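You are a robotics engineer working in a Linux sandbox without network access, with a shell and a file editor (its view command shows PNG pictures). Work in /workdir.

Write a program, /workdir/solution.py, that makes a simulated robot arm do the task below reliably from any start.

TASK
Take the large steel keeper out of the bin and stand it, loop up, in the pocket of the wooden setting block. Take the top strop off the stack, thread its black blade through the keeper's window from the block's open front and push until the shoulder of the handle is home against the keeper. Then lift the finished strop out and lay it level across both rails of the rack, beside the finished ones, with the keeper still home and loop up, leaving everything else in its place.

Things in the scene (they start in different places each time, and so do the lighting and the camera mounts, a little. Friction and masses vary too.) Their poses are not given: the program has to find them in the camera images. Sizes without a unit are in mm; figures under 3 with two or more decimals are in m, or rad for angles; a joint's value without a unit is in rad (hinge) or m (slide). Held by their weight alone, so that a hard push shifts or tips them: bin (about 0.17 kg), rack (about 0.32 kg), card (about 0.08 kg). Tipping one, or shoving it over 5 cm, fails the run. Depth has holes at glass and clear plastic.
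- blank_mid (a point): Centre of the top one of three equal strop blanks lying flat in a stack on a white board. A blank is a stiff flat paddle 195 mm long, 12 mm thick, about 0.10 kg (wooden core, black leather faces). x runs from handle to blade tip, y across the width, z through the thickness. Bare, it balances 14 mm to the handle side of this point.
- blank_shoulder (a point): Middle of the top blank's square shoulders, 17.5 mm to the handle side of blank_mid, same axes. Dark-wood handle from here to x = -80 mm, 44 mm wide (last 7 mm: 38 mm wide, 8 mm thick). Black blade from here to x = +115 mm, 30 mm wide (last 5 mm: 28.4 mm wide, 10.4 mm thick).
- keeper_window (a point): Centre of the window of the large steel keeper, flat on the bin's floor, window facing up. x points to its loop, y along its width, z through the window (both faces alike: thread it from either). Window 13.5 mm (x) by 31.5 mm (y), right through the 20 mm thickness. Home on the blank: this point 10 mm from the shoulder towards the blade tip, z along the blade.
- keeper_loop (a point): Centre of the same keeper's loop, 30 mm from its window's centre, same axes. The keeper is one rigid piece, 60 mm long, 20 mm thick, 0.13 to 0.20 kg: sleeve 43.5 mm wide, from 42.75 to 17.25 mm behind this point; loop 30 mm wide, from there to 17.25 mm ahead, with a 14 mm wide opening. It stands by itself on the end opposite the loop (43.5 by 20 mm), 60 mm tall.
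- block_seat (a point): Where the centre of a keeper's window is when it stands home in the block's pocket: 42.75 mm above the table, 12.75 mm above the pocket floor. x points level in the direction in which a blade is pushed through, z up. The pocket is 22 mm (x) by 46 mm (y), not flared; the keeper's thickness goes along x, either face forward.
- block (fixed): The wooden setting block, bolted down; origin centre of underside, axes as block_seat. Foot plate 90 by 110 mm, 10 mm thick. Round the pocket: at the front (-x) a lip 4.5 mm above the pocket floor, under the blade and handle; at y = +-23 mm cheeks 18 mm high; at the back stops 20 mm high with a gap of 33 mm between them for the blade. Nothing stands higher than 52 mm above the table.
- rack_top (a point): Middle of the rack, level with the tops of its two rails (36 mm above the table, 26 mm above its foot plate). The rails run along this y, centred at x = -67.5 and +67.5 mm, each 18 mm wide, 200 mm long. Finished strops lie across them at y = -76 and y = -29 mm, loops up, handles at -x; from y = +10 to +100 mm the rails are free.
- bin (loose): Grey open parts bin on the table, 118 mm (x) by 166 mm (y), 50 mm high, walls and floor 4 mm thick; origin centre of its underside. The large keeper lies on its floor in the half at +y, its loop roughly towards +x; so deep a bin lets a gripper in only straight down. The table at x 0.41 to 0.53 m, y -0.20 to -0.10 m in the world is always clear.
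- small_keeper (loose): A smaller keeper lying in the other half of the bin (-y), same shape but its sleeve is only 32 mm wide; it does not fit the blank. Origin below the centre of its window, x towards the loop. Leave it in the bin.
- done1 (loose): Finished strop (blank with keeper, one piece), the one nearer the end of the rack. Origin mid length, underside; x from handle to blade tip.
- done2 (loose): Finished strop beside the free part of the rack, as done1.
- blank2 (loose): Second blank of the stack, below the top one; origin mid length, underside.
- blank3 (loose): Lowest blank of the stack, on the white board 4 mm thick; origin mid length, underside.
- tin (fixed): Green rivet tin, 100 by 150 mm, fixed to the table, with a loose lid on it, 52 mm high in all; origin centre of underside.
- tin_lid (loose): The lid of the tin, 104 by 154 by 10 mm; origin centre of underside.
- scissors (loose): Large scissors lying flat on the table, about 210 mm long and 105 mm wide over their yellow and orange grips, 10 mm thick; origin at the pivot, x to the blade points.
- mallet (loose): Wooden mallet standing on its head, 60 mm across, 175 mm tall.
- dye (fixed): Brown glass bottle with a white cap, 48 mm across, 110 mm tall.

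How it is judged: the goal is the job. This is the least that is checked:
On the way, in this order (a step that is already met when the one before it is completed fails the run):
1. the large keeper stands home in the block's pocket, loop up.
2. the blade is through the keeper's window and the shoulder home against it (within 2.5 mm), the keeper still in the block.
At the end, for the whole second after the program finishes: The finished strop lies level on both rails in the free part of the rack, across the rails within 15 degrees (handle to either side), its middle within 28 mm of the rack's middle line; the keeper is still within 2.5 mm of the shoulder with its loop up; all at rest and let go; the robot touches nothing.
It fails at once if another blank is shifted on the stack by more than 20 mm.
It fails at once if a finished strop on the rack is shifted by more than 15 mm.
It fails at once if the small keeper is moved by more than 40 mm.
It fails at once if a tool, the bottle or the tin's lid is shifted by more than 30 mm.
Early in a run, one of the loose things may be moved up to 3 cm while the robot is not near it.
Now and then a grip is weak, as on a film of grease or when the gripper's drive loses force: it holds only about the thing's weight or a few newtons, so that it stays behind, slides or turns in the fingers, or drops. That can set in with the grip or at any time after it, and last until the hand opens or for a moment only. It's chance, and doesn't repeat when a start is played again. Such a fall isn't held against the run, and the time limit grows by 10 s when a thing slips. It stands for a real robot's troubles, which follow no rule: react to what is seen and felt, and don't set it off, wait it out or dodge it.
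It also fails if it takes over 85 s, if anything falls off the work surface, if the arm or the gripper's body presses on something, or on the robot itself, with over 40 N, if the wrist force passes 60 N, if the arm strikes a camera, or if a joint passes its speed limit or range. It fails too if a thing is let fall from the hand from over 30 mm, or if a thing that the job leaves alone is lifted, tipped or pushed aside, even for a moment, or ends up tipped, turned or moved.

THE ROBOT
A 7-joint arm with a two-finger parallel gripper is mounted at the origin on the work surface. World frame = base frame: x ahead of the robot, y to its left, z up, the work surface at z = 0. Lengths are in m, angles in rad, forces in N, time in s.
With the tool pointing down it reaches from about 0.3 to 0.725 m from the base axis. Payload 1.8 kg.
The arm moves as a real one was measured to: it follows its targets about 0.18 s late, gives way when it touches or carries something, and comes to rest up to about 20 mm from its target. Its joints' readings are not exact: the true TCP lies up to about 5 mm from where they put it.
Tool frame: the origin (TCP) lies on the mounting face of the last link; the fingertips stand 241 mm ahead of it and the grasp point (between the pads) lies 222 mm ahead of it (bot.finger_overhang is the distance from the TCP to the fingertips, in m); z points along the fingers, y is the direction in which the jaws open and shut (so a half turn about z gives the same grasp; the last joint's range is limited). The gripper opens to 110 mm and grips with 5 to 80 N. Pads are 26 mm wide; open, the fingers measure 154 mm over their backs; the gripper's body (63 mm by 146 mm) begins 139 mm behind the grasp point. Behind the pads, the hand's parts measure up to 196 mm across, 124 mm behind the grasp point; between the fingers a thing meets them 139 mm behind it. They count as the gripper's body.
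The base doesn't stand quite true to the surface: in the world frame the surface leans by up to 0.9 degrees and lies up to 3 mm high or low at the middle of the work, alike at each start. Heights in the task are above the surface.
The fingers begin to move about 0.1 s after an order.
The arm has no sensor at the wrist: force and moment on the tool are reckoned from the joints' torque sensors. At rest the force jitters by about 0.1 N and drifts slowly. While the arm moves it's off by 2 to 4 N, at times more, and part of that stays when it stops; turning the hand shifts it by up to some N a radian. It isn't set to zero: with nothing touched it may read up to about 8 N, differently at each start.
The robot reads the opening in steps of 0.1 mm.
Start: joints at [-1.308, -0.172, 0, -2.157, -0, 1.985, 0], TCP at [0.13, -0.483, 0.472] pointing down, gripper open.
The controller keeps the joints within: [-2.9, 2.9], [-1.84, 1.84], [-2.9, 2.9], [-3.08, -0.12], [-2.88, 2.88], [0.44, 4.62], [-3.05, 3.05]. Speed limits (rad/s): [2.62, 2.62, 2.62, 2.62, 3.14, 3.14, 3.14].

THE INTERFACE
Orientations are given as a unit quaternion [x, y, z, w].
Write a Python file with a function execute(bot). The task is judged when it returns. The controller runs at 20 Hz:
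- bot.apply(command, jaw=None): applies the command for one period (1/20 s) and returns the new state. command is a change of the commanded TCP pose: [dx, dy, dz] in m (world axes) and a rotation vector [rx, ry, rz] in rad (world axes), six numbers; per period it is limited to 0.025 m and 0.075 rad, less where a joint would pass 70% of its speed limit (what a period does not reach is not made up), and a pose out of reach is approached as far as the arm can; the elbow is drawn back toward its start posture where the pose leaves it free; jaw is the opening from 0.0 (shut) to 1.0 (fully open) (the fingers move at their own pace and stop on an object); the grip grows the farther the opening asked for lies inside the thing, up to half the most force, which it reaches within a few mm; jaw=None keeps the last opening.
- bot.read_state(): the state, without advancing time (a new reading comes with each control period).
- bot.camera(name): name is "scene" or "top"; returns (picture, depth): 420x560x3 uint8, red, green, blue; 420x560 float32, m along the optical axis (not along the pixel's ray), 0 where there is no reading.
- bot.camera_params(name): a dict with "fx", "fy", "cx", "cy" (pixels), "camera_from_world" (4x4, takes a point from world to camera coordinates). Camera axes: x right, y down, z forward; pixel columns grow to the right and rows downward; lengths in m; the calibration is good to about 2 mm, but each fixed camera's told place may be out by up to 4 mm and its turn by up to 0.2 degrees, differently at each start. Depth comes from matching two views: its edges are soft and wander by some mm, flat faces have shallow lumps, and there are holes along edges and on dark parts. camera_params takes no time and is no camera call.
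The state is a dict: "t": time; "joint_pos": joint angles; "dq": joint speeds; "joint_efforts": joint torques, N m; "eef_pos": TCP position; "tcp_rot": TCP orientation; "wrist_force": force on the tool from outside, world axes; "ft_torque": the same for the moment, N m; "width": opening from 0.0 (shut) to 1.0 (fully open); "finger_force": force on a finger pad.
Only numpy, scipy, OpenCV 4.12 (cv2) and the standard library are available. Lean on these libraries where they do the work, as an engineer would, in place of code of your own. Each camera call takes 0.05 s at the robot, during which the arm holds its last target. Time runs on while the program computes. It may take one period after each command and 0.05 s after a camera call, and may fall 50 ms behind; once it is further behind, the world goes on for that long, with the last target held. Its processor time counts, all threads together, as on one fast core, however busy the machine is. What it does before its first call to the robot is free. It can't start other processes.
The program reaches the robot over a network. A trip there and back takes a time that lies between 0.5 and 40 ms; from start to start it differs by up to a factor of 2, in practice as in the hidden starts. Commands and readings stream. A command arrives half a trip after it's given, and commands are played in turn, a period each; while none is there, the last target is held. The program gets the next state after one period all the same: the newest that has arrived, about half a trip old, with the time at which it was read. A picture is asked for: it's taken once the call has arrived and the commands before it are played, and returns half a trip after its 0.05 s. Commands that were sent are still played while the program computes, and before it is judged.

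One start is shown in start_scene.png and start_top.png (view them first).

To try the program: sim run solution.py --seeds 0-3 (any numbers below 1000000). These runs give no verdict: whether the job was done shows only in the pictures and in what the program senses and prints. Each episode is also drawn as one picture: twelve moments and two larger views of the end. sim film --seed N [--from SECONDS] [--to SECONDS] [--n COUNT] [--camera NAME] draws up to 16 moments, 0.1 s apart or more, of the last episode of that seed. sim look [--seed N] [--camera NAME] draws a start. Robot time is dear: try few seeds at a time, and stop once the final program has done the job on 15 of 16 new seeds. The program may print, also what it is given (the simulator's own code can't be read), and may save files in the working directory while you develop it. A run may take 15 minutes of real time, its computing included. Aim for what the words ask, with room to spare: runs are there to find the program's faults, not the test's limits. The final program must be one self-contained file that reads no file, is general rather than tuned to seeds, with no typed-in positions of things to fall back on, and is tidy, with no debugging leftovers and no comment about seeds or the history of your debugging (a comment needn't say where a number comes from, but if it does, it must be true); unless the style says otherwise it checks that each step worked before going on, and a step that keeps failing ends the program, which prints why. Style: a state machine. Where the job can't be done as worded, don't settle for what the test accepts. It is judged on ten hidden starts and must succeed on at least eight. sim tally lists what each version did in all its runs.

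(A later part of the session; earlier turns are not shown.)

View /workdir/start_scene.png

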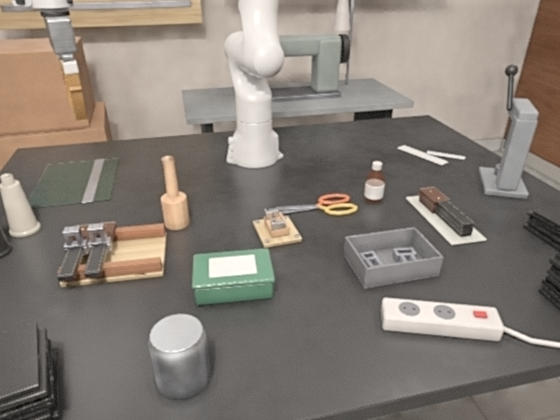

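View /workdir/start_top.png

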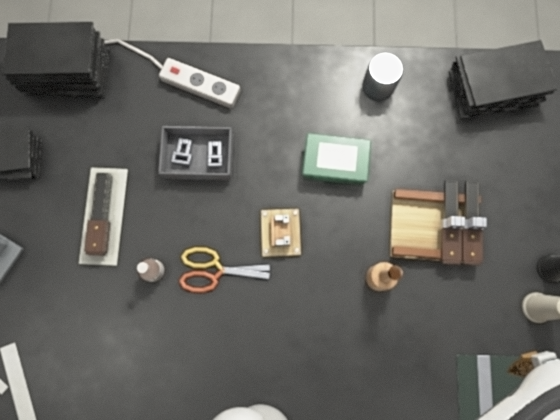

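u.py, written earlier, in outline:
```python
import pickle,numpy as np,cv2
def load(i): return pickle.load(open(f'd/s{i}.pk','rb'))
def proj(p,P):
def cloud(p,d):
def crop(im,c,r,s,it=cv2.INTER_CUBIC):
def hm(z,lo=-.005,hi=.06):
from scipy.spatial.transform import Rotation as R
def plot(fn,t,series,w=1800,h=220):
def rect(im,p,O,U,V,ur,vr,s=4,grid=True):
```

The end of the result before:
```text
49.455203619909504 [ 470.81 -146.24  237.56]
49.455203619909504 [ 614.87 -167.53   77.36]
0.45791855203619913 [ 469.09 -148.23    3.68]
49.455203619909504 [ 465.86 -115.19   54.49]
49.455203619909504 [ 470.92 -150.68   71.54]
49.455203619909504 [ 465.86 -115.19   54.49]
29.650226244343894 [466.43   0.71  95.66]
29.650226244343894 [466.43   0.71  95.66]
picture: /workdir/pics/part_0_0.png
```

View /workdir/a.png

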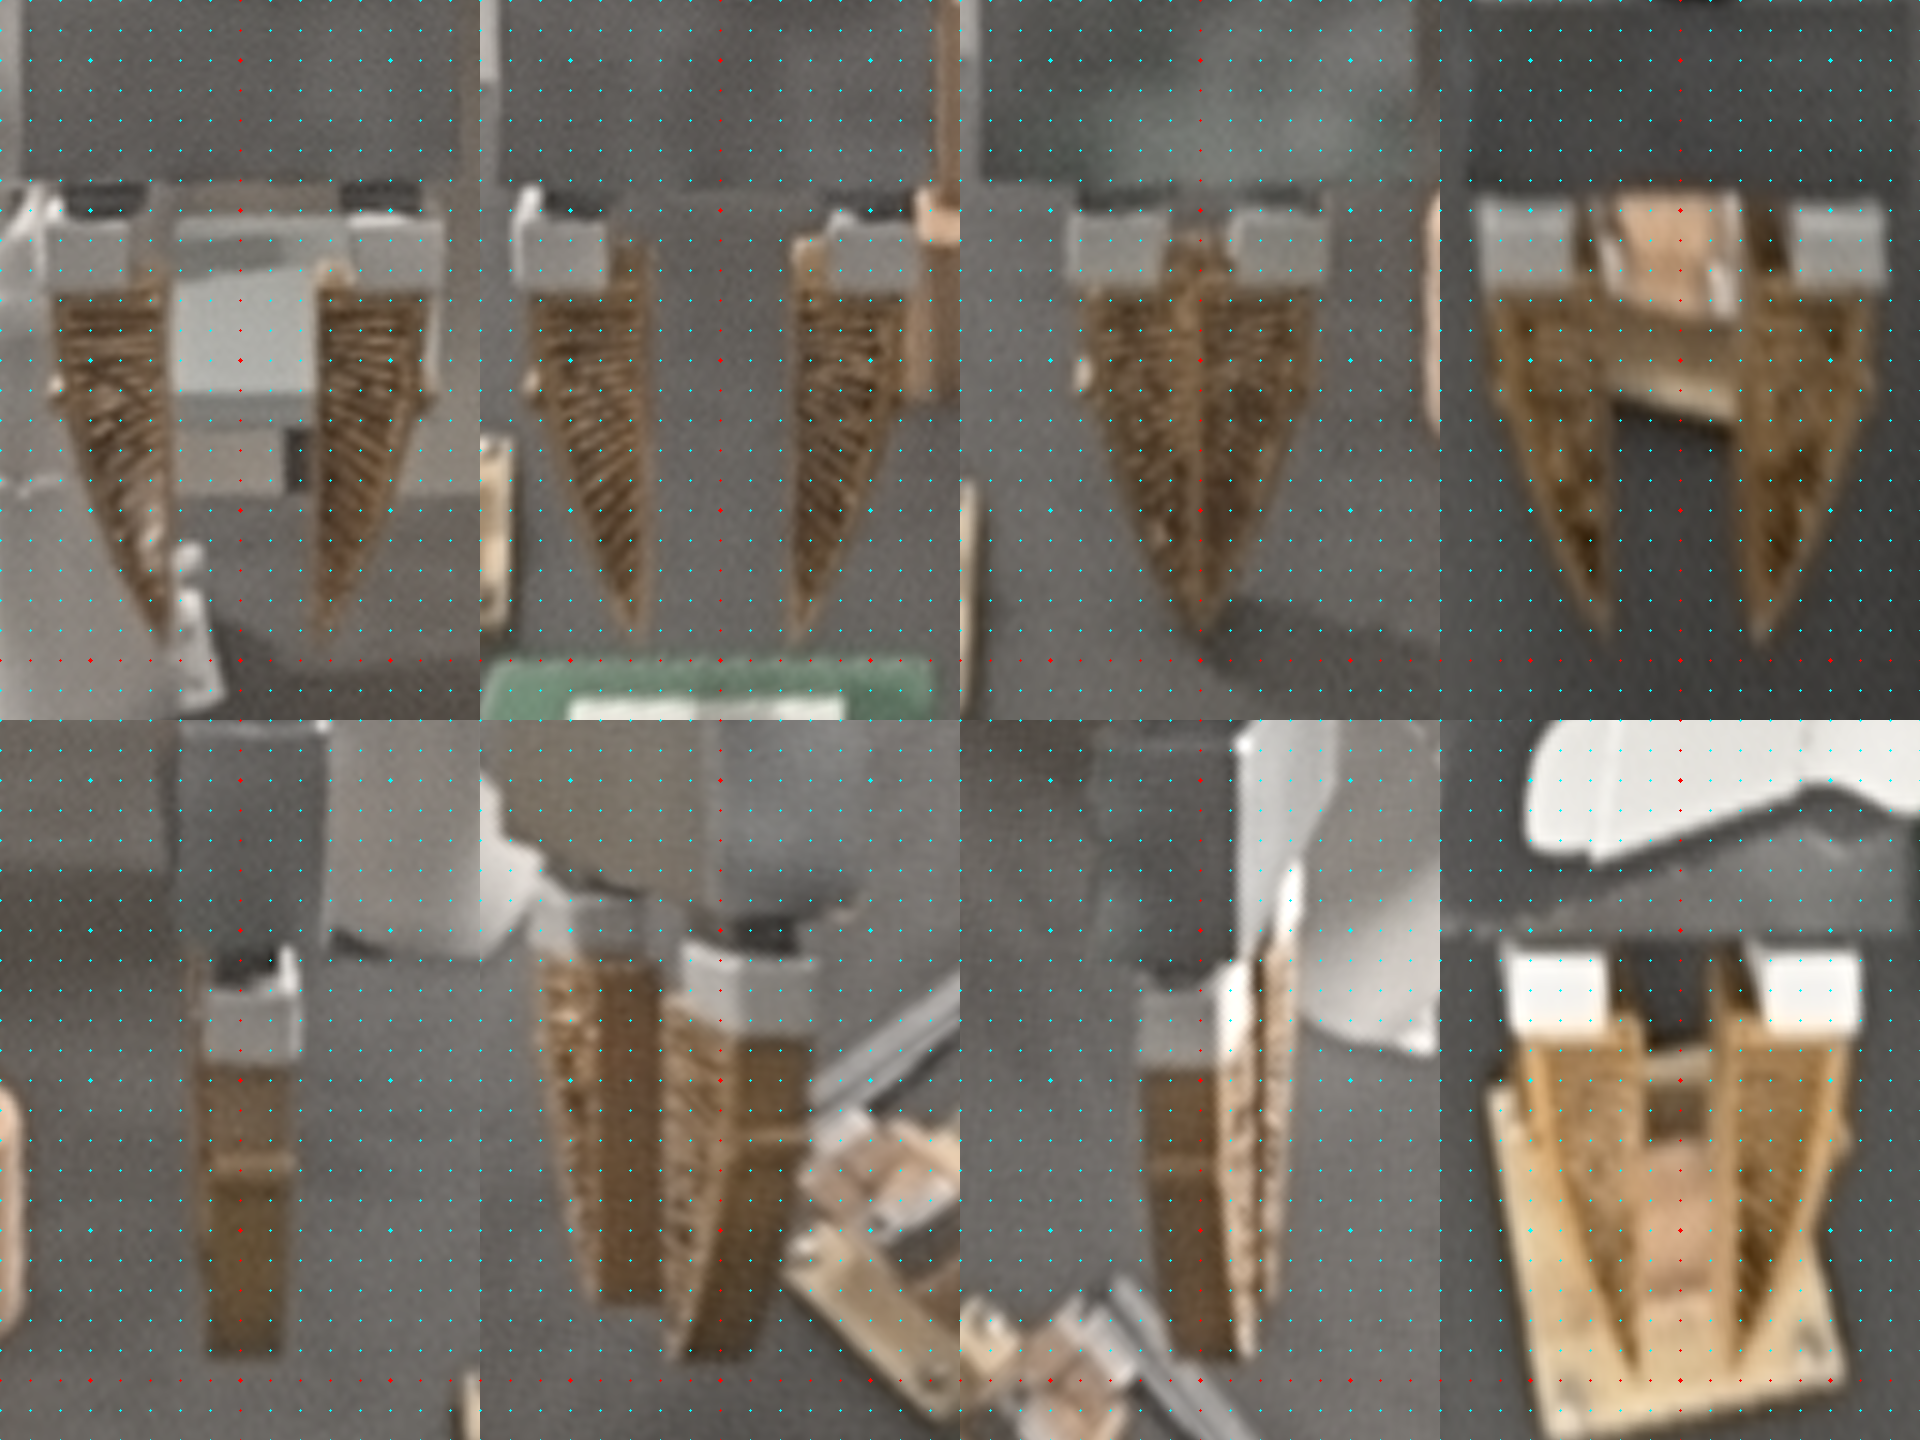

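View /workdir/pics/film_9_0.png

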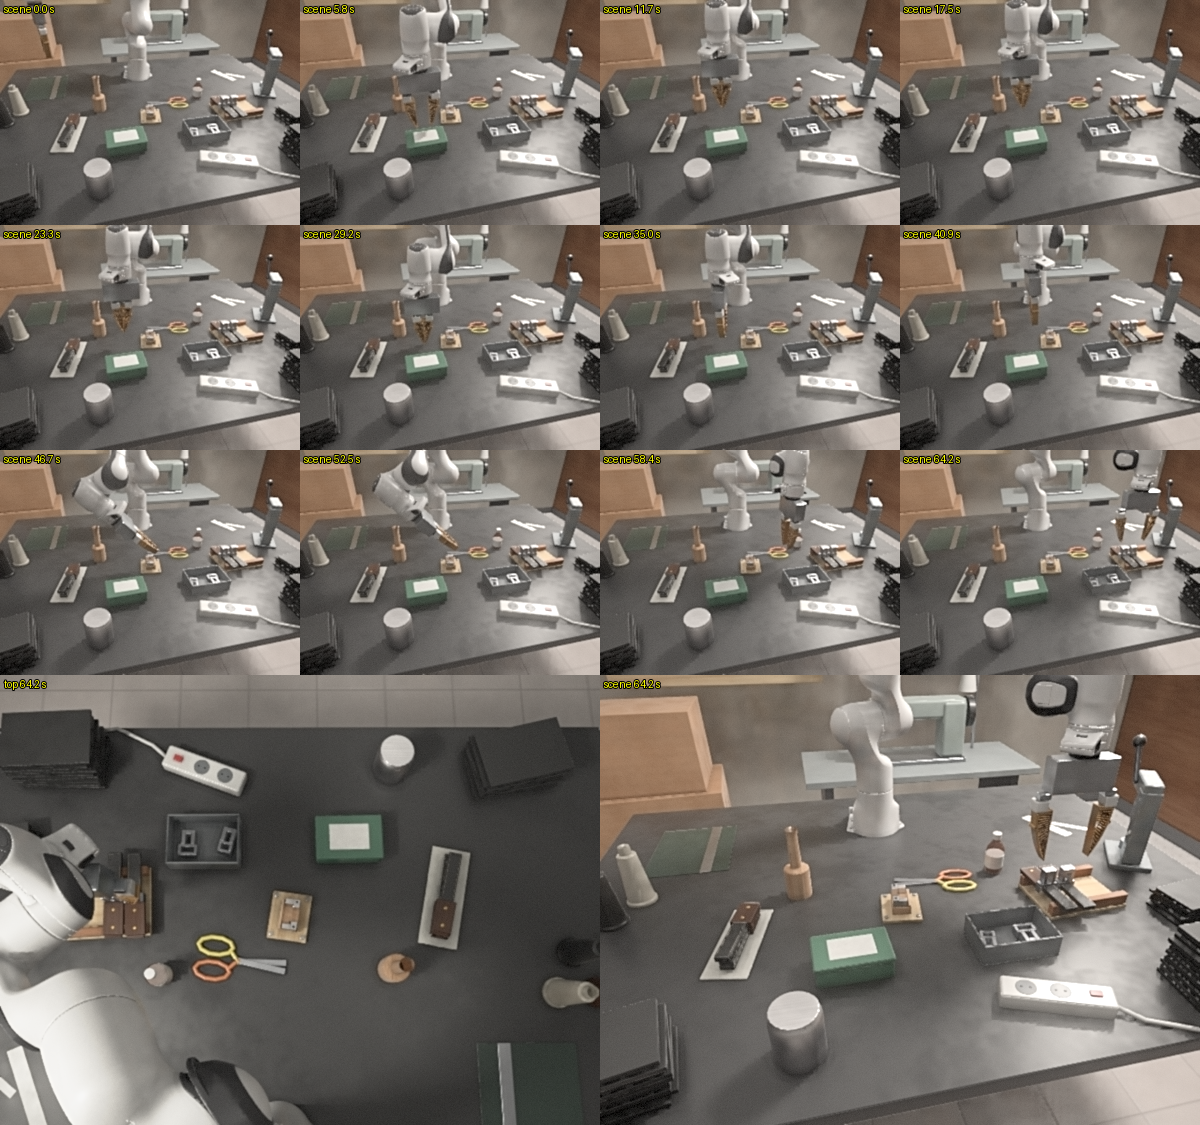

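```bash
cd /workdir; cat > p_head.py <<'E'
"""Fit a steel keeper on a strop blank and lay the finished strop on the rack.

Three layers: vision (solid models matched to depth, then to colour edges), a
servo that makes the soft, sticky arm track to a fraction of a millimetre, and
the state machine that does the job.

Lengths are in mm, in the table frame: the base frame, levelled and shifted so
that the work surface is z = 0.  Poses are 4x4 matrices.
"""
import itertools
from collections import deque

import cv2
import numpy as np
from scipy.spatial.transform import Rotation

cv2.setNumThreads(1)

DT = 0.05
X, Y, Z = np.eye(3)


# ------------------------------------------------------------------ geometry

def shift(*xyz):
    pose = np.eye(4)
    pose[:3, 3] = np.ravel(xyz)
    return pose


def turn(axis, degrees):
    pose = np.eye(4)
    pose[:3, :3] = cv2.Rodrigues(np.radians(degrees) * np.asarray(axis, float))[0]
    return pose


def placed(x, y, z, yaw):
    return shift(x, y, z) @ turn(Z, yaw)


def heading(pose, axis=0):
    return np.degrees(np.arctan2(pose[1, axis], pose[0, axis]))


def wrap(degrees):
    return (degrees + 180) % 360 - 180


def carry(pose, points):
    return np.asarray(points, float) @ pose[:3, :3].T + pose[:3, 3]


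def nudge(pose, twist):
    """The pose moved by a twist (mm, rad; table axes) about its own origin."""
    out = pose.copy()
    out[:3, 3] += twist[:3]
    out[:3, :3] = Rotation.from_rotvec(twist[3:]).as_matrix() @ pose[:3, :3]
    return out


def between(start, end):
    """The twist that takes one pose to another."""
    spin = Rotation.from_matrix(end[:3, :3] @ start[:3, :3].T).as_rotvec()
    return np.r_[end[:3, 3] - start[:3, 3], spin]


def unit(vectors):
    return vectors / (norm(vectors, axis=-1, keepdims=True) + 1e-12)


inv, norm = np.linalg.inv, np.linalg.norm


E
cat > p_vis.py <<'E'
# -------------------------------------------------------------- solid models

def prism(outline, z0, z1):
    return np.array([[(x, y, z) for x, y in outline] for z in (z0, z1)], float)


def box(x0, x1, y0, y1, z0, z1):
    return prism([(x0, y0), (x1, y0), (x1, y1), (x0, y1)], z0, z1)


def both_sides(*parts):
    return [part * (1, side, 1) for part in parts for side in (1, -1)]


class Solid:
    """A union of convex prisms, with its outer edges cut into short pieces."""

    def __init__(self, parts, piece=9.0):
        self.parts = parts
        self.hulls, ends, faces = [], [], []
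        for low, high in parts:
            up = unit(high[0] - low[0])
            sides = unit(np.cross(np.roll(low, -1, 0) - low, up))
            sides *= np.sign(np.sum(sides * (low - low.mean(0)), 1))[:, None]
            normals = np.vstack([sides, -up, up])
            self.hulls.append((normals, np.sum(normals * np.vstack([low, low[0], high[0]]), 1)))
            for i in range(len(low)):
                for a, b, other in ((low[i - 1], low[i], -up), (high[i - 1], high[i], up),
                                    (low[i], high[i], sides[i])):
                    cuts = np.linspace(a, b, round(norm(b - a) / piece) + 1)
                    ends += zip(cuts, cuts[1:])
                    faces += [(sides[i - 1], other)] * (len(cuts) - 1)
        ends, faces = np.array(ends), np.array(faces)
        beside = ends.mean(1)[:, None] + 0.2 * faces - 0.1 * faces[:, ::-1]
        outer = self.distance(beside).min(1) > 0
        self.ends, self.faces = ends[outer], faces[outer]
        self.corners = np.vstack([part.reshape(-1, 3) for part in parts])

    def distance(self, points):
        """Signed distance of points from the solid (a lower bound near edges)."""
        return np.min([(points @ n.T - d).max(-1) for n, d in self.hulls], 0)

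    def hides(self, points, eye):
        """Which points the solid hides from the eye; both in its own frame."""
        rays = unit(eye - points)
        hidden = np.zeros(len(points), bool)
        for normals, offsets in self.hulls:
            rate = rays @ normals.T + 1e-12
            reach = (offsets - 0.05 - points @ normals.T) / rate
            enter = np.where(rate < 0, reach, 0).max(1).clip(0)
            hidden |= enter < np.where(rate > 0, reach, np.inf).min(1)
        return hidden

    def at(self, pose):
        return [carry(pose, part) for part in self.parts]


# The keeper's frame is at its window, a blank's at its shoulder, the others'
# at the centre of the underside.
KEEPER = Solid([box(-12.75, -6.75, -21.75, 21.75, -10, 10), box(6.75, 12.75, -21.75, 21.75, -10, 10),
                box(12.75, 18, -15, 15, -10, 10), box(41, 47.25, -15, 15, -10, 10)]
               + both_sides(box(-6.75, 6.75, 15.75, 21.75, -10, 10), box(18, 41, 7, 15, -10, 10)), 7)
BLANK = Solid([box(-73, 0, -22, 22, -6, 6), box(-80, -73, -19, 19, -4, 4),
               box(0, 110, -15, 15, -6, 6), box(110, 115, -14.2, 14.2, -5.2, 5.2)])
BLOCK = Solid([box(-45, 45, -55, 55, 0, 10), box(-19, 23, -35, 35, 10, 30),
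               box(-19, -11, -35, 35, 30, 34.5)]
              + both_sides(box(-11, 11, 23, 35, 30, 48), box(11, 23, 16.5, 35, 30, 50)))
BIN = Solid([box(-55, 55, -79, 79, 0, 4), box(-59, -55, -83, 83, 0, 50), box(55, 59, -83, 83, 0, 50)]
            + both_sides(box(-55, 55, 79, 83, 0, 50)), 14)
RACK = Solid([box(-76.5, -58.5, -100, 100, 10, 36), box(58.5, 76.5, -100, 100, 10, 36),
              box(-80, 80, -100, 100, 0, 10)], 14)

UPRIGHT = turn(Y, -90)                        # a keeper with its loop up
KEEPER_IN_BLOCK = shift(0, 0, 42.75) @ UPRIGHT
KEEPER_ON_BLANK = shift(10, 0, 0) @ UPRIGHT
STROP = Solid(BLANK.parts + KEEPER.at(KEEPER_ON_BLANK))
FINISHED = Solid(STROP.at(shift(-17.5, -76, 42)) + STROP.at(shift(-17.5, -29, 42)), 40)

# One finger, from the middle of its tip's inner edge, in tool axes.
FINGER = Solid([prism([(0, 0), (2, 0), (12, -20), (21, -40), (28, -60), (34, -80), (39, -118),
                       (0, -118)], -13, 13)[..., [2, 0, 1]],
                box(-15.5, 15.5, 12, 43, -141, -118)])


# -------------------------------------------------------------------- vision

CELL = 2.5                                    # of the height map
MAP_CORNER = np.array([200.0, -600.0])
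MAP_SHAPE = (240, 480)


class Camera:
    def __init__(self, bot, name):
        self.name = name
        told = bot.camera_params(name)
        self.focal = np.array([told["fx"], told["fy"]])
        self.centre = np.array([told["cx"], told["cy"]])
        self.pose = inv(told["camera_from_world"])
        self.pose[:3, 3] *= 1000

    @property
    def eye(self):
        return self.pose[:3, 3]

    def project(self, points):
        local = (points - self.eye) @ self.pose[:3, :3]
        return local[..., :2] / local[..., 2:] * self.focal + self.centre


class View:
    """The mean of a few frames from one camera."""

    def __init__(self, camera, frames):
        self.camera = camera
        self.image = sum(picture.astype(np.float32) for picture, _ in frames) / len(frames)
        depths = np.array([depth for _, depth in frames])
        self.depth = 1000 * depths.sum(0) / (depths > 0).sum(0).clip(1)

    def cloud(self, stride=1):
        rows, cols = (stride * index for index in np.nonzero(self.depth[::stride, ::stride]))
        rays = np.c_[(np.c_[cols, rows] - self.camera.centre) / self.camera.focal, np.ones(len(rows))]
        return carry(self.camera.pose, rays * self.depth[rows, cols, None])

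    def surface(self):
        """The work surface within the arm's reach, as z = a x + b y + c."""
        points = self.cloud(3)
        x, y, z = points.T
        points = points[(x > 200) & (np.hypot(x, y) < 800) & (abs(y) < 480) & (abs(z) < 18)]
        terms, on = np.c_[points[:, :2], np.ones(len(points))], slice(None)
        for _ in range(6):
            plane = np.linalg.lstsq(terms[on], points[on, 2], rcond=None)[0]
            off = points[:, 2] - terms @ plane
            on = abs(off) < 2.5 * off[on].std()
        return plane

    def height_map(self):
        """Heights on a grid over the table; NaN where the camera sees nothing."""
        points = self.cloud()
        cells = np.rint((points[:, :2] - MAP_CORNER) / CELL).astype(int)
        keep = (cells >= 0).all(1) & (cells < MAP_SHAPE).all(1) & (points[:, 2] < 190)
        heights = np.full(MAP_SHAPE[0] * MAP_SHAPE[1], -99, np.float32)
        np.maximum.at(heights, cells[keep] @ (MAP_SHAPE[1], 1), points[keep, 2].astype(np.float32))
        heights = heights.reshape(MAP_SHAPE)
        closed = cv2.morphologyEx(heights, cv2.MORPH_CLOSE, np.ones((3, 3)))
        heights = np.where(heights > -99, heights, closed)
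        return np.where(heights > -99, heights, np.nan)

    def visible_edges(self, bodies, screens):
        """Edge pieces of the (solid, pose) bodies that neither they nor the screens hide."""
        eye, found, outline = self.camera.eye, [], []
        for solid, pose in bodies:
            sight = unit(carry(inv(pose), eye) - solid.ends.mean(1))
            facing = np.einsum("nkj,nj->nk", solid.faces, sight) > 0
            found.append(carry(pose, solid.ends[facing.any(1)]))
            outline.append(~facing.all(1)[facing.any(1)])
        ends, outline = np.vstack(found), np.hstack(outline)
        seen = np.ones(len(ends), bool)
        for solid, pose in [*bodies, *screens]:
            seen &= ~solid.hides(carry(inv(pose), ends.mean(1)), carry(inv(pose), eye))
        return ends[seen], outline[seen]

    def edge_profiles(self, bodies, screens, pivot, twists):
        """Colour contrast across each visible edge piece, and how far each twist moves the piece."""
        ends, outline = self.visible_edges(bodies, screens)
        pixels = self.camera.project(ends)
        along = pixels[:, 1] - pixels[:, 0]
        across = unit(along[:, ::-1] * (1, -1))
        middle = ends.mean(1)
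        moved = middle + 0.01 * (twists[:, None, :3] + np.cross(twists[:, None, 3:], middle - pivot))
        gain = 100 * np.sum((self.camera.project(moved) - self.camera.project(middle)) * across, -1)
        offsets = np.arange(-PROFILE - 4, PROFILE + 5) / SUBPIXELS
        strip = 0
        for share in (0.2, 0.5, 0.8):
            at = (pixels[:, 0] + share * along)[:, None] + offsets[:, None] * across[:, None]
            strip = strip + cv2.remap(self.image, at.astype(np.float32), None, cv2.INTER_CUBIC) / 3
        step = strip[:, 8:] - strip[:, :-8]
        grey = step.mean(-1, keepdims=True)
        contrast = np.sqrt(grey[..., 0] ** 2 + 3 * np.sum((step - grey) ** 2, -1))
        peak = cv2.dilate(contrast, np.ones((1, 4 * SUBPIXELS + 1)))
        weight = norm(along, axis=1) * np.where(outline, 1.0, 0.5)
        return contrast ** 2 / (peak ** 2 + 10 ** 2), gain, weight


SUBPIXELS = 8
PROFILE = 9 * SUBPIXELS


def slide(axis, mm):
    return np.r_[np.multiply(axis, mm), 0, 0, 0]


def spin(axis, degrees):
    return np.r_[0, 0, 0, np.multiply(axis, np.radians(degrees))]


def fit_edges(views, bodies, twists, screens=(), pivot=None):
    """Move the bodies, by up to each of the twists, until their edges lie on the pictures' edges.

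    Returns the motion (a matrix to put in front of their poses) and a score from 0 to 1.
    """
    twists = np.array(twists)
    pivot = bodies[0][1][:3, 3] if pivot is None else pivot
    profiles, gains, weights = zip(*(v.edge_profiles(bodies, screens, pivot, twists) for v in views))
    profiles, gains, weights = np.vstack(profiles), np.hstack(gains), np.hstack(weights)
    rows = np.arange(len(profiles)) * profiles.shape[1]
    gains, weights = np.float32(gains * SUBPIXELS), np.float32(weights / weights.sum())

    def score(amounts):
        at = (np.float32(amounts) @ gains + (PROFILE + 0.5)).astype(np.int32).clip(0, 2 * PROFILE)
        return profiles.take(at + rows) @ weights

    counts = np.ceil(1.3 * np.sqrt(gains ** 2 @ weights) / SUBPIXELS).astype(int) + 1
    trials = np.array(list(itertools.product(*(np.arange(-n, n + 1) / n for n in counts))))
    best = trials[np.argsort(score(trials))[-3:]]
    around = np.array(list(itertools.product((0, -1, 1), repeat=len(twists)))) / counts
    for size in 0.6 * 0.7 ** np.arange(8):
        trials = best[:, None] + size * around
        best = trials[np.arange(len(best)), score(trials).argmax(1)]
    best = best[score(best).argmax()]
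    return nudge(shift(pivot), best @ twists) @ shift(-pivot), float(score(best))


def fit_lying(views, solid, pose, mm=6, degrees=6, screens=()):
    """Refine the place and heading of a thing that rests on a level support."""
    centre = carry(pose, solid.corners.mean(0))
    motion, score = fit_edges(views, [(solid, pose)],
                              [slide(X, mm), slide(Y, mm), spin(Z, degrees)], screens, centre)
    return motion @ pose, score


def match_heights(heights, parts, yaws, near=None, within=0, floor=0.0, margin=3):
    """Where the parts best explain the height map: their pose and the rms misfit in mm."""
    reach = int(max(norm(part[..., :2], axis=-1).max() for part in parts) / CELL) + margin + 1
    heights = np.pad(heights, reach, constant_values=np.nan)
    first = np.zeros(2, int)
    if near is not None:
        first, last = (np.clip((near[:2] + d - MAP_CORNER) // CELL, 0, np.subtract(MAP_SHAPE, 1))
                       .astype(int) for d in (-within, within))
        heights = heights[first[0]:last[0] + 2 * reach + 1, first[1]:last[1] + 2 * reach + 1]
    known, heights = np.float32(np.isfinite(heights)), np.nan_to_num(heights)
    best = (np.inf, None)
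    for yaw in yaws:
        model = np.zeros((2 * reach + 1,) * 2, np.float32)
        facing = turn(Z, yaw)
        for part in sorted(parts, key=lambda p: p[..., 2].max()):
            corners = carry(facing, part.reshape(-1, 3))[:, 1::-1] / CELL + reach
            cv2.fillConvexPoly(model, cv2.convexHull(np.int32(corners * 16)), part[..., 2].max(), shift=4)
        mask = cv2.dilate(np.float32(model > 0), np.ones((2 * margin + 1,) * 2))
        model = cv2.GaussianBlur(model.clip(floor), (0, 0), 0.7) * mask
        squares, cross, own, count = (cv2.matchTemplate(a, b, cv2.TM_CCORR) for a, b in (
            (heights ** 2, mask), (heights, model), (known, model ** 2), (known, mask)))
        misfit = np.where(count > 0.6 * mask.sum(), (squares - 2 * cross + own) / count.clip(1), 1e6)
        cell = np.unravel_index(misfit.argmin(), misfit.shape)
        if misfit[cell] < best[0]:
            best = (misfit[cell], placed(*(MAP_CORNER + CELL * (first + cell)), 0, yaw))
    return best[1], float(np.sqrt(abs(best[0])))


def level_cameras(views):
    """Put the cameras in the table frame; returns the pose of the robot's base in it."""
    def frame(plane):
        middle = np.array([500.0, 0.0, 1.0])
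        return nudge(shift(*middle[:2], plane @ middle), np.r_[0, 0, 0, plane[1], -plane[0], 0]) \
            @ shift(-middle[0], 0, 0)

    planes = [view.surface() for view in views]
    common = np.mean(planes, 0)
    for view, plane in zip(views, planes):
        excess = plane - common
        lift = -excess @ (*view.camera.eye[:2], 1)
        view.camera.pose = inv(frame(common)) @ nudge(view.camera.pose,
                                                      np.r_[0, 0, lift, -excess[1], excess[0], 0])
    return inv(frame(common))


E
cat > tv.py <<'E'
import time,pickle
exec(open('p_head.py').read()+open('p_vis.py').read())
np.set_printoptions(precision=2,suppress=True,linewidth=200)
class B:
    def __init__(s,D):s.D=D
    def camera_params(s,n):return s.D[n+'_p']
def ps(p):return np.r_[p[:3,3],heading(p)]
def draw(v,bodies,screens=(),r=40,S=400,c=None):
    e,o=v.visible_edges(bodies,screens);px=v.camera.project(e)
    c=(px.reshape(-1,2).mean(0) if c is None else v.camera.project(c));s=S/2/r
    M=np.array([[s,0,S/2-s*c[0]],[0,s,S/2-s*c[1]]]);im=cv2.warpAffine(v.image,M,(S,S),flags=cv2.INTER_CUBIC).clip(0,255).astype(np.uint8)[...,::-1].copy()
    for (a,b),k in zip((px-c)*s+S/2,o):
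        a,b=a*.7+b*.3,a*.3+b*.7;cv2.line(im,tuple(np.int32(a*16).tolist()),tuple(np.int32(b*16).tolist()),(0,0,255) if k else (0,220,0),1,cv2.LINE_AA,4)
    return im
def rectv(v,pose,ur,vr,s=5):
    u,w=np.meshgrid(np.arange(*ur,1/s),np.arange(*vr,1/s));return cv2.remap(v.image,np.float32(v.camera.project(carry(pose,np.stack([u,w,0*u],-1)))),None,cv2.INTER_CUBIC)
E
cat > v.py <<'E'
from tv import *
from u import addgrid
rows=[];A=[]
for i in range(8):
    D=pickle.load(open(f'd/s{i}.pk','rb'));b=B(D);t0=time.time()
    top,sc=[View(Camera(b,n),D[n][:3]) for n in('top','scene')];base=level_cameras([top,sc]);H=top.height_map();t1=time.time()
    Yw=range(-20,21,5)
    bl,m1=match_heights(H,BLOCK.parts,[y-90 for y in Yw]);bn,m2=match_heights(H,BIN.parts,Yw)
    st,m3=match_heights(H,BLANK.at(shift(0,0,34)),Yw,floor=4);rk,m4=match_heights(H,RACK.parts+FINISHED.parts,Yw)
    kp,m5=match_heights(H,KEEPER.at(shift(0,0,14)),range(-40,41,5),carry(bn,[-15,40,0]),35,4,1);t2=time.time()
    st=st@shift(0,0,34);kp=kp@shift(0,0,14)
    r=[];P=[]
    for nm,so,p,m in(('block',BLOCK,bl,m1),('bin',BIN,bn,m2),('keeper',KEEPER,kp,m5),('blank',BLANK,st,m3),('rack',RACK,rk,m4)):
        scr=[(FINISHED,rk)] if so is RACK else [(BIN,P[1])] if so is KEEPER else []
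        t3=time.time();q,s=fit_lying([top],so,p,screens=scr);t4=time.time();P.append(q)
        q2,s2=fit_lying([sc],so,q,12,3,scr)
        print(i,nm,ps(q),ps(q)-ps(p),'%.1f %.2f'%(m,s),'scene',ps(q2)-ps(q),'%.2f t %.3f'%(s2,t4-t3))
        rr={'block':32,'keeper':20}.get(nm,50)
        r+=[draw(top,[(so,q)],scr,rr,330)]+([draw(sc,[(so,q2)],scr,rr,330)] if so is BLOCK else [])
    print('   k in bin',ps(inv(P[1])@P[2]),t1-t0,t2-t1);rows.append(np.hstack(r))
    A.append([rectv(top,P[0]@shift(0,0,49),(-60,60),(-60,60)),rectv(top,P[0]@shift(0,0,10),(-60,60),(-60,60)),rectv(top,P[2]@shift(0,0,10),(-40,80),(-60,60)),rectv(top,P[3]@shift(0,0,6),(-100,140),(-60,60)),rectv(top,P[4]@shift(0,0,36),(-120,120),(-120,120),2.5)])
cv2.imwrite('a.png',np.vstack(rows[2:]))
m=[np.mean([a[k] for a in A],0).clip(0,255).astype(np.uint8)[...,::-1].copy() for k in range(5)]
m=[addgrid(a,u,v,s) for a,u,v,s in zip(m,[(-60,),(-60,),(-40,),(-100,),(-120,)],[(-60,)]*4+[(-120,)],[5,5,5,5,2.5])]
cv2.imwrite('b.png',np.vstack([np.hstack(m[:3]),np.hstack(m[3:])]))
E
OPENBLAS_NUM_THREADS=1 python3 v.py
```

View /workdir/a.png

View /workdir/b.png

```text
0 block [476.66 -22.31   0.   -98.5 ] [-0.84  0.19  0.    1.5 ] 3.9 0.69 scene [ 0.45 -2.38  0.    0.06] 0.58 t 0.007
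0 bin [651.81 176.57   0.    -0.3 ] [-0.69  1.57  0.   -0.3 ] 11.0 0.58 scene [ 3.04 -8.39  0.   -0.02] 0.48 t 0.004
0 keeper [633.46 215.79  14.    -2.79] [-1.54  0.79  0.    2.21] 4.8 0.52 scene [-3.53 -1.08  0.   -0.37] 0.58 t 0.004
0 blank [ 506.42 -379.82   34.    -14.01] [-1.08  2.68  0.    0.99] 7.5 0.44 scene [ 0.38  0.72  0.   -0.01] 0.45 t 0.003
0 rack [510.01 399.85   0.     3.2 ] [-4.99 -2.65  0.   -1.8 ] 9.7 0.57 scene [-3.36 -0.54  0.   -0.89] 0.51 t 0.005
   k in bin [-18.55  39.12  14.    -2.49] 0.07555890083312988 0.45832324028015137
1 block [469.07  19.74   0.   -82.41] [-0.93 -0.26  0.   -2.41] 4.0 0.62 scene [ 4.93 -6.29  0.   -0.38] 0.48 t 0.005
1 bin [ 644.37 -168.2    -0.     -6.2 ] [-0.63  1.8  -0.   -1.2 ] 11.5 0.69 scene [ 7.82 -6.3   0.   -0.06] 0.49 t 0.004
1 keeper [ 636.61 -127.71   14.     -0.59] [ 1.61 -0.21  0.   -0.59] 5.0 0.69 scene [ 1.64 -5.2   0.    0.22] 0.70 t 0.004
1 blank [ 474.57 -387.41   34.      1.72] [-2.93  2.59  0.    1.72] 7.1 0.46 scene [13.8  -4.42  0.   -0.64] 0.40 t 0.004
1 rack [505.29 386.66   0.    -0.95] [-7.21  1.66  0.   -5.95] 10.6 0.59 scene [  1.12 -12.95   0.    -2.9 ] 0.44 t 0.005
   k in bin [-12.09  39.41  14.     5.61] 0.05762648582458496 0.4584925174713135
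2 block [464.77 -18.66   0.   -96.88] [ 2.27 -1.16  0.   -1.88] 4.2 0.69 scene [-3.62 -2.25  0.    0.1 ] 0.48 t 0.005
2 bin [651.36 181.91  -0.     0.22] [-6.14  1.91 -0.    0.22] 11.0 0.52 scene [ 5.21 -2.45  0.   -0.11] 0.47 t 0.005
2 keeper [641.42 223.08  14.     4.97] [-1.08  3.08  0.   -0.03] 5.0 0.63 scene [-5.04 -2.3   0.   -1.58] 0.63 t 0.004
2 blank [ 494.52 -386.17   34.     -6.55] [-0.48  1.33  0.   -1.55] 8.3 0.54 scene [-8.67 -1.67  0.   -0.21] 0.50 t 0.004
2 rack [498.46 394.31  -0.    -5.87] [-6.54 -3.19 -0.   -5.87] 11.0 0.56 scene [-3.11  1.97  0.   -0.1 ] 0.49 t 0.005
   k in bin [-9.78 41.21 14.    4.75] 0.04948902130126953 0.43089914321899414
3 block [455.34 -27.29   0.   -88.87] [0.34 0.21 0.   1.13] 4.0 0.69 scene [-3.5   2.31  0.    0.67] 0.54 t 0.005
3 bin [ 646.65 -168.05    0.     -2.75] [-5.85  1.95  0.    2.25] 11.2 0.56 scene [2.   0.65 0.   0.08] 0.65 t 0.004
3 keeper [ 639.23 -127.23   14.     -3.5 ] [1.73 2.77 0.   1.5 ] 4.7 0.64 scene [-2.36  0.82  0.   -1.97] 0.64 t 0.004
3 blank [ 469.41 -397.01   34.      1.65] [-0.59  0.49  0.    1.65] 6.9 0.44 scene [-3.55  1.5   0.   -0.57] 0.46 t 0.004
3 rack [518.76 380.66   0.    -4.32] [-6.24 -1.84  0.   -4.32] 10.8 0.57 scene [-4.72  2.64  0.   -0.66] 0.62 t 0.005
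   k in bin [-9.37 40.41 14.   -0.75] 0.04847860336303711 0.44116640090942383
4 block [484.22 -10.54   0.   -97.6 ] [-0.78 -0.54  0.    2.4 ] 3.9 0.67 scene [ 3.19 -1.26  0.    0.62] 0.57 t 0.005
4 bin [645.16 167.11   0.    -0.28] [ 0.16 -0.39  0.   -0.28] 10.7 0.48 scene [ 5.25 -1.48  0.    0.3 ] 0.42 t 0.005
4 keeper [632.08 204.13  14.    -2.99] [-0.42 -0.87  0.    2.01] 4.9 0.53 scene [-0.48 -1.73  0.   -1.03] 0.61 t 0.004
4 blank [ 487.97 -392.7    34.      1.93] [0.47 2.3  0.   1.93] 6.8 0.49 scene [ 0.96 -2.66  0.    0.02] 0.46 t 0.004
4 rack [522.03 390.84   0.    -4.32] [-7.97  0.84  0.   -4.32] 11.1 0.62 scene [-0.81 -0.58  0.    0.  ] 0.58 t 0.005
   k in bin [-13.26  36.96  14.    -2.71] 0.048337459564208984 0.44534754753112793
5 block [479.67   4.83   0.   -93.83] [-2.83 -0.17  0.    1.17] 4.1 0.71 scene [ 7.37 -0.09  0.    0.  ] 0.58 t 0.005
5 bin [ 638.72 -184.27    0.      3.78] [-1.28  3.23  0.   -1.22] 10.8 0.57 scene [10.93  1.68  0.    0.58] 0.55 t 0.005
5 keeper [ 623.87 -148.04   14.      9.23] [ 1.37 -0.54  0.   -0.77] 4.3 0.62 scene [ 4.77  0.97  0.   -0.75] 0.67 t 0.004
5 blank [461.97 401.58  34.    -6.23] [ 1.97 -0.92  0.   -1.23] 7.7 0.55 scene [ 8.61 10.21  0.    0.77] 0.41 t 0.004
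5 rack [ 478.67 -393.25    0.     -5.74] [-8.83  6.75  0.   -5.74] 11.1 0.56 scene [ 8.22 -0.33  0.   -1.33] 0.56 t 0.004
   k in bin [-12.42  37.13  14.     5.45] 0.05776667594909668 0.4758448600769043
6 block [469.6  -20.08   0.   -91.94] [-0.4  -2.58  0.    3.06] 4.2 0.69 scene [ 1.37  1.72  0.   -0.14] 0.52 t 0.005
6 bin [651.29 167.09   0.     6.64] [ 1.29 -5.41  0.    1.64] 11.2 0.59 scene [ 6.33  0.45  0.   -0.09] 0.49 t 0.005
6 keeper [634.73 207.53  14.    13.07] [-0.27  2.53  0.   -1.93] 4.3 0.56 scene [ 1.31 -0.33  0.    0.74] 0.66 t 0.004
6 blank [496.3  379.39  34.     7.57] [ 1.3  -0.61  0.    2.57] 8.5 0.48 scene [-6.19  3.3   0.   -0.2 ] 0.53 t 0.004
6 rack [ 528.6  -389.84    0.     -1.93] [-6.4   2.66  0.   -1.93] 11.5 0.70 scene [ 2.45 -1.81  0.   -0.83] 0.57 t 0.005
   k in bin [-11.78  42.09  14.     6.43] 0.053112030029296875 0.45368385314941406
7 block [471.47   9.59   0.   -94.7 ] [-1.03 -0.41  0.    0.3 ] 3.8 0.71 scene [ 2.86  2.46  0.   -0.21] 0.51 t 0.005
7 bin [630.51 173.2    0.    -1.64] [-4.49 -6.8   0.   -1.64] 11.7 0.52 scene [ 8.74  5.72  0.   -0.07] 0.55 t 0.005
7 keeper [627.17 217.42  14.     3.82] [ 4.67 -0.08  0.    3.82] 4.5 0.51 scene [ 2.12  0.33  0.   -2.08] 0.64 t 0.004
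7 blank [ 473.97 -385.58   34.     -7.34] [-1.03  1.92  0.   -2.34] 8.0 0.41 scene [ 2.3   3.32  0.   -0.88] 0.44 t 0.004
7 rack [515.16 387.94   0.     4.64] [-7.34 -2.06  0.   -5.36] 10.4 0.66 scene [ 4.56  4.01  0.   -0.73] 0.56 t 0.005
   k in bin [-4.61 44.11 14.    5.46] 0.05567812919616699 0.49789929389953613
```

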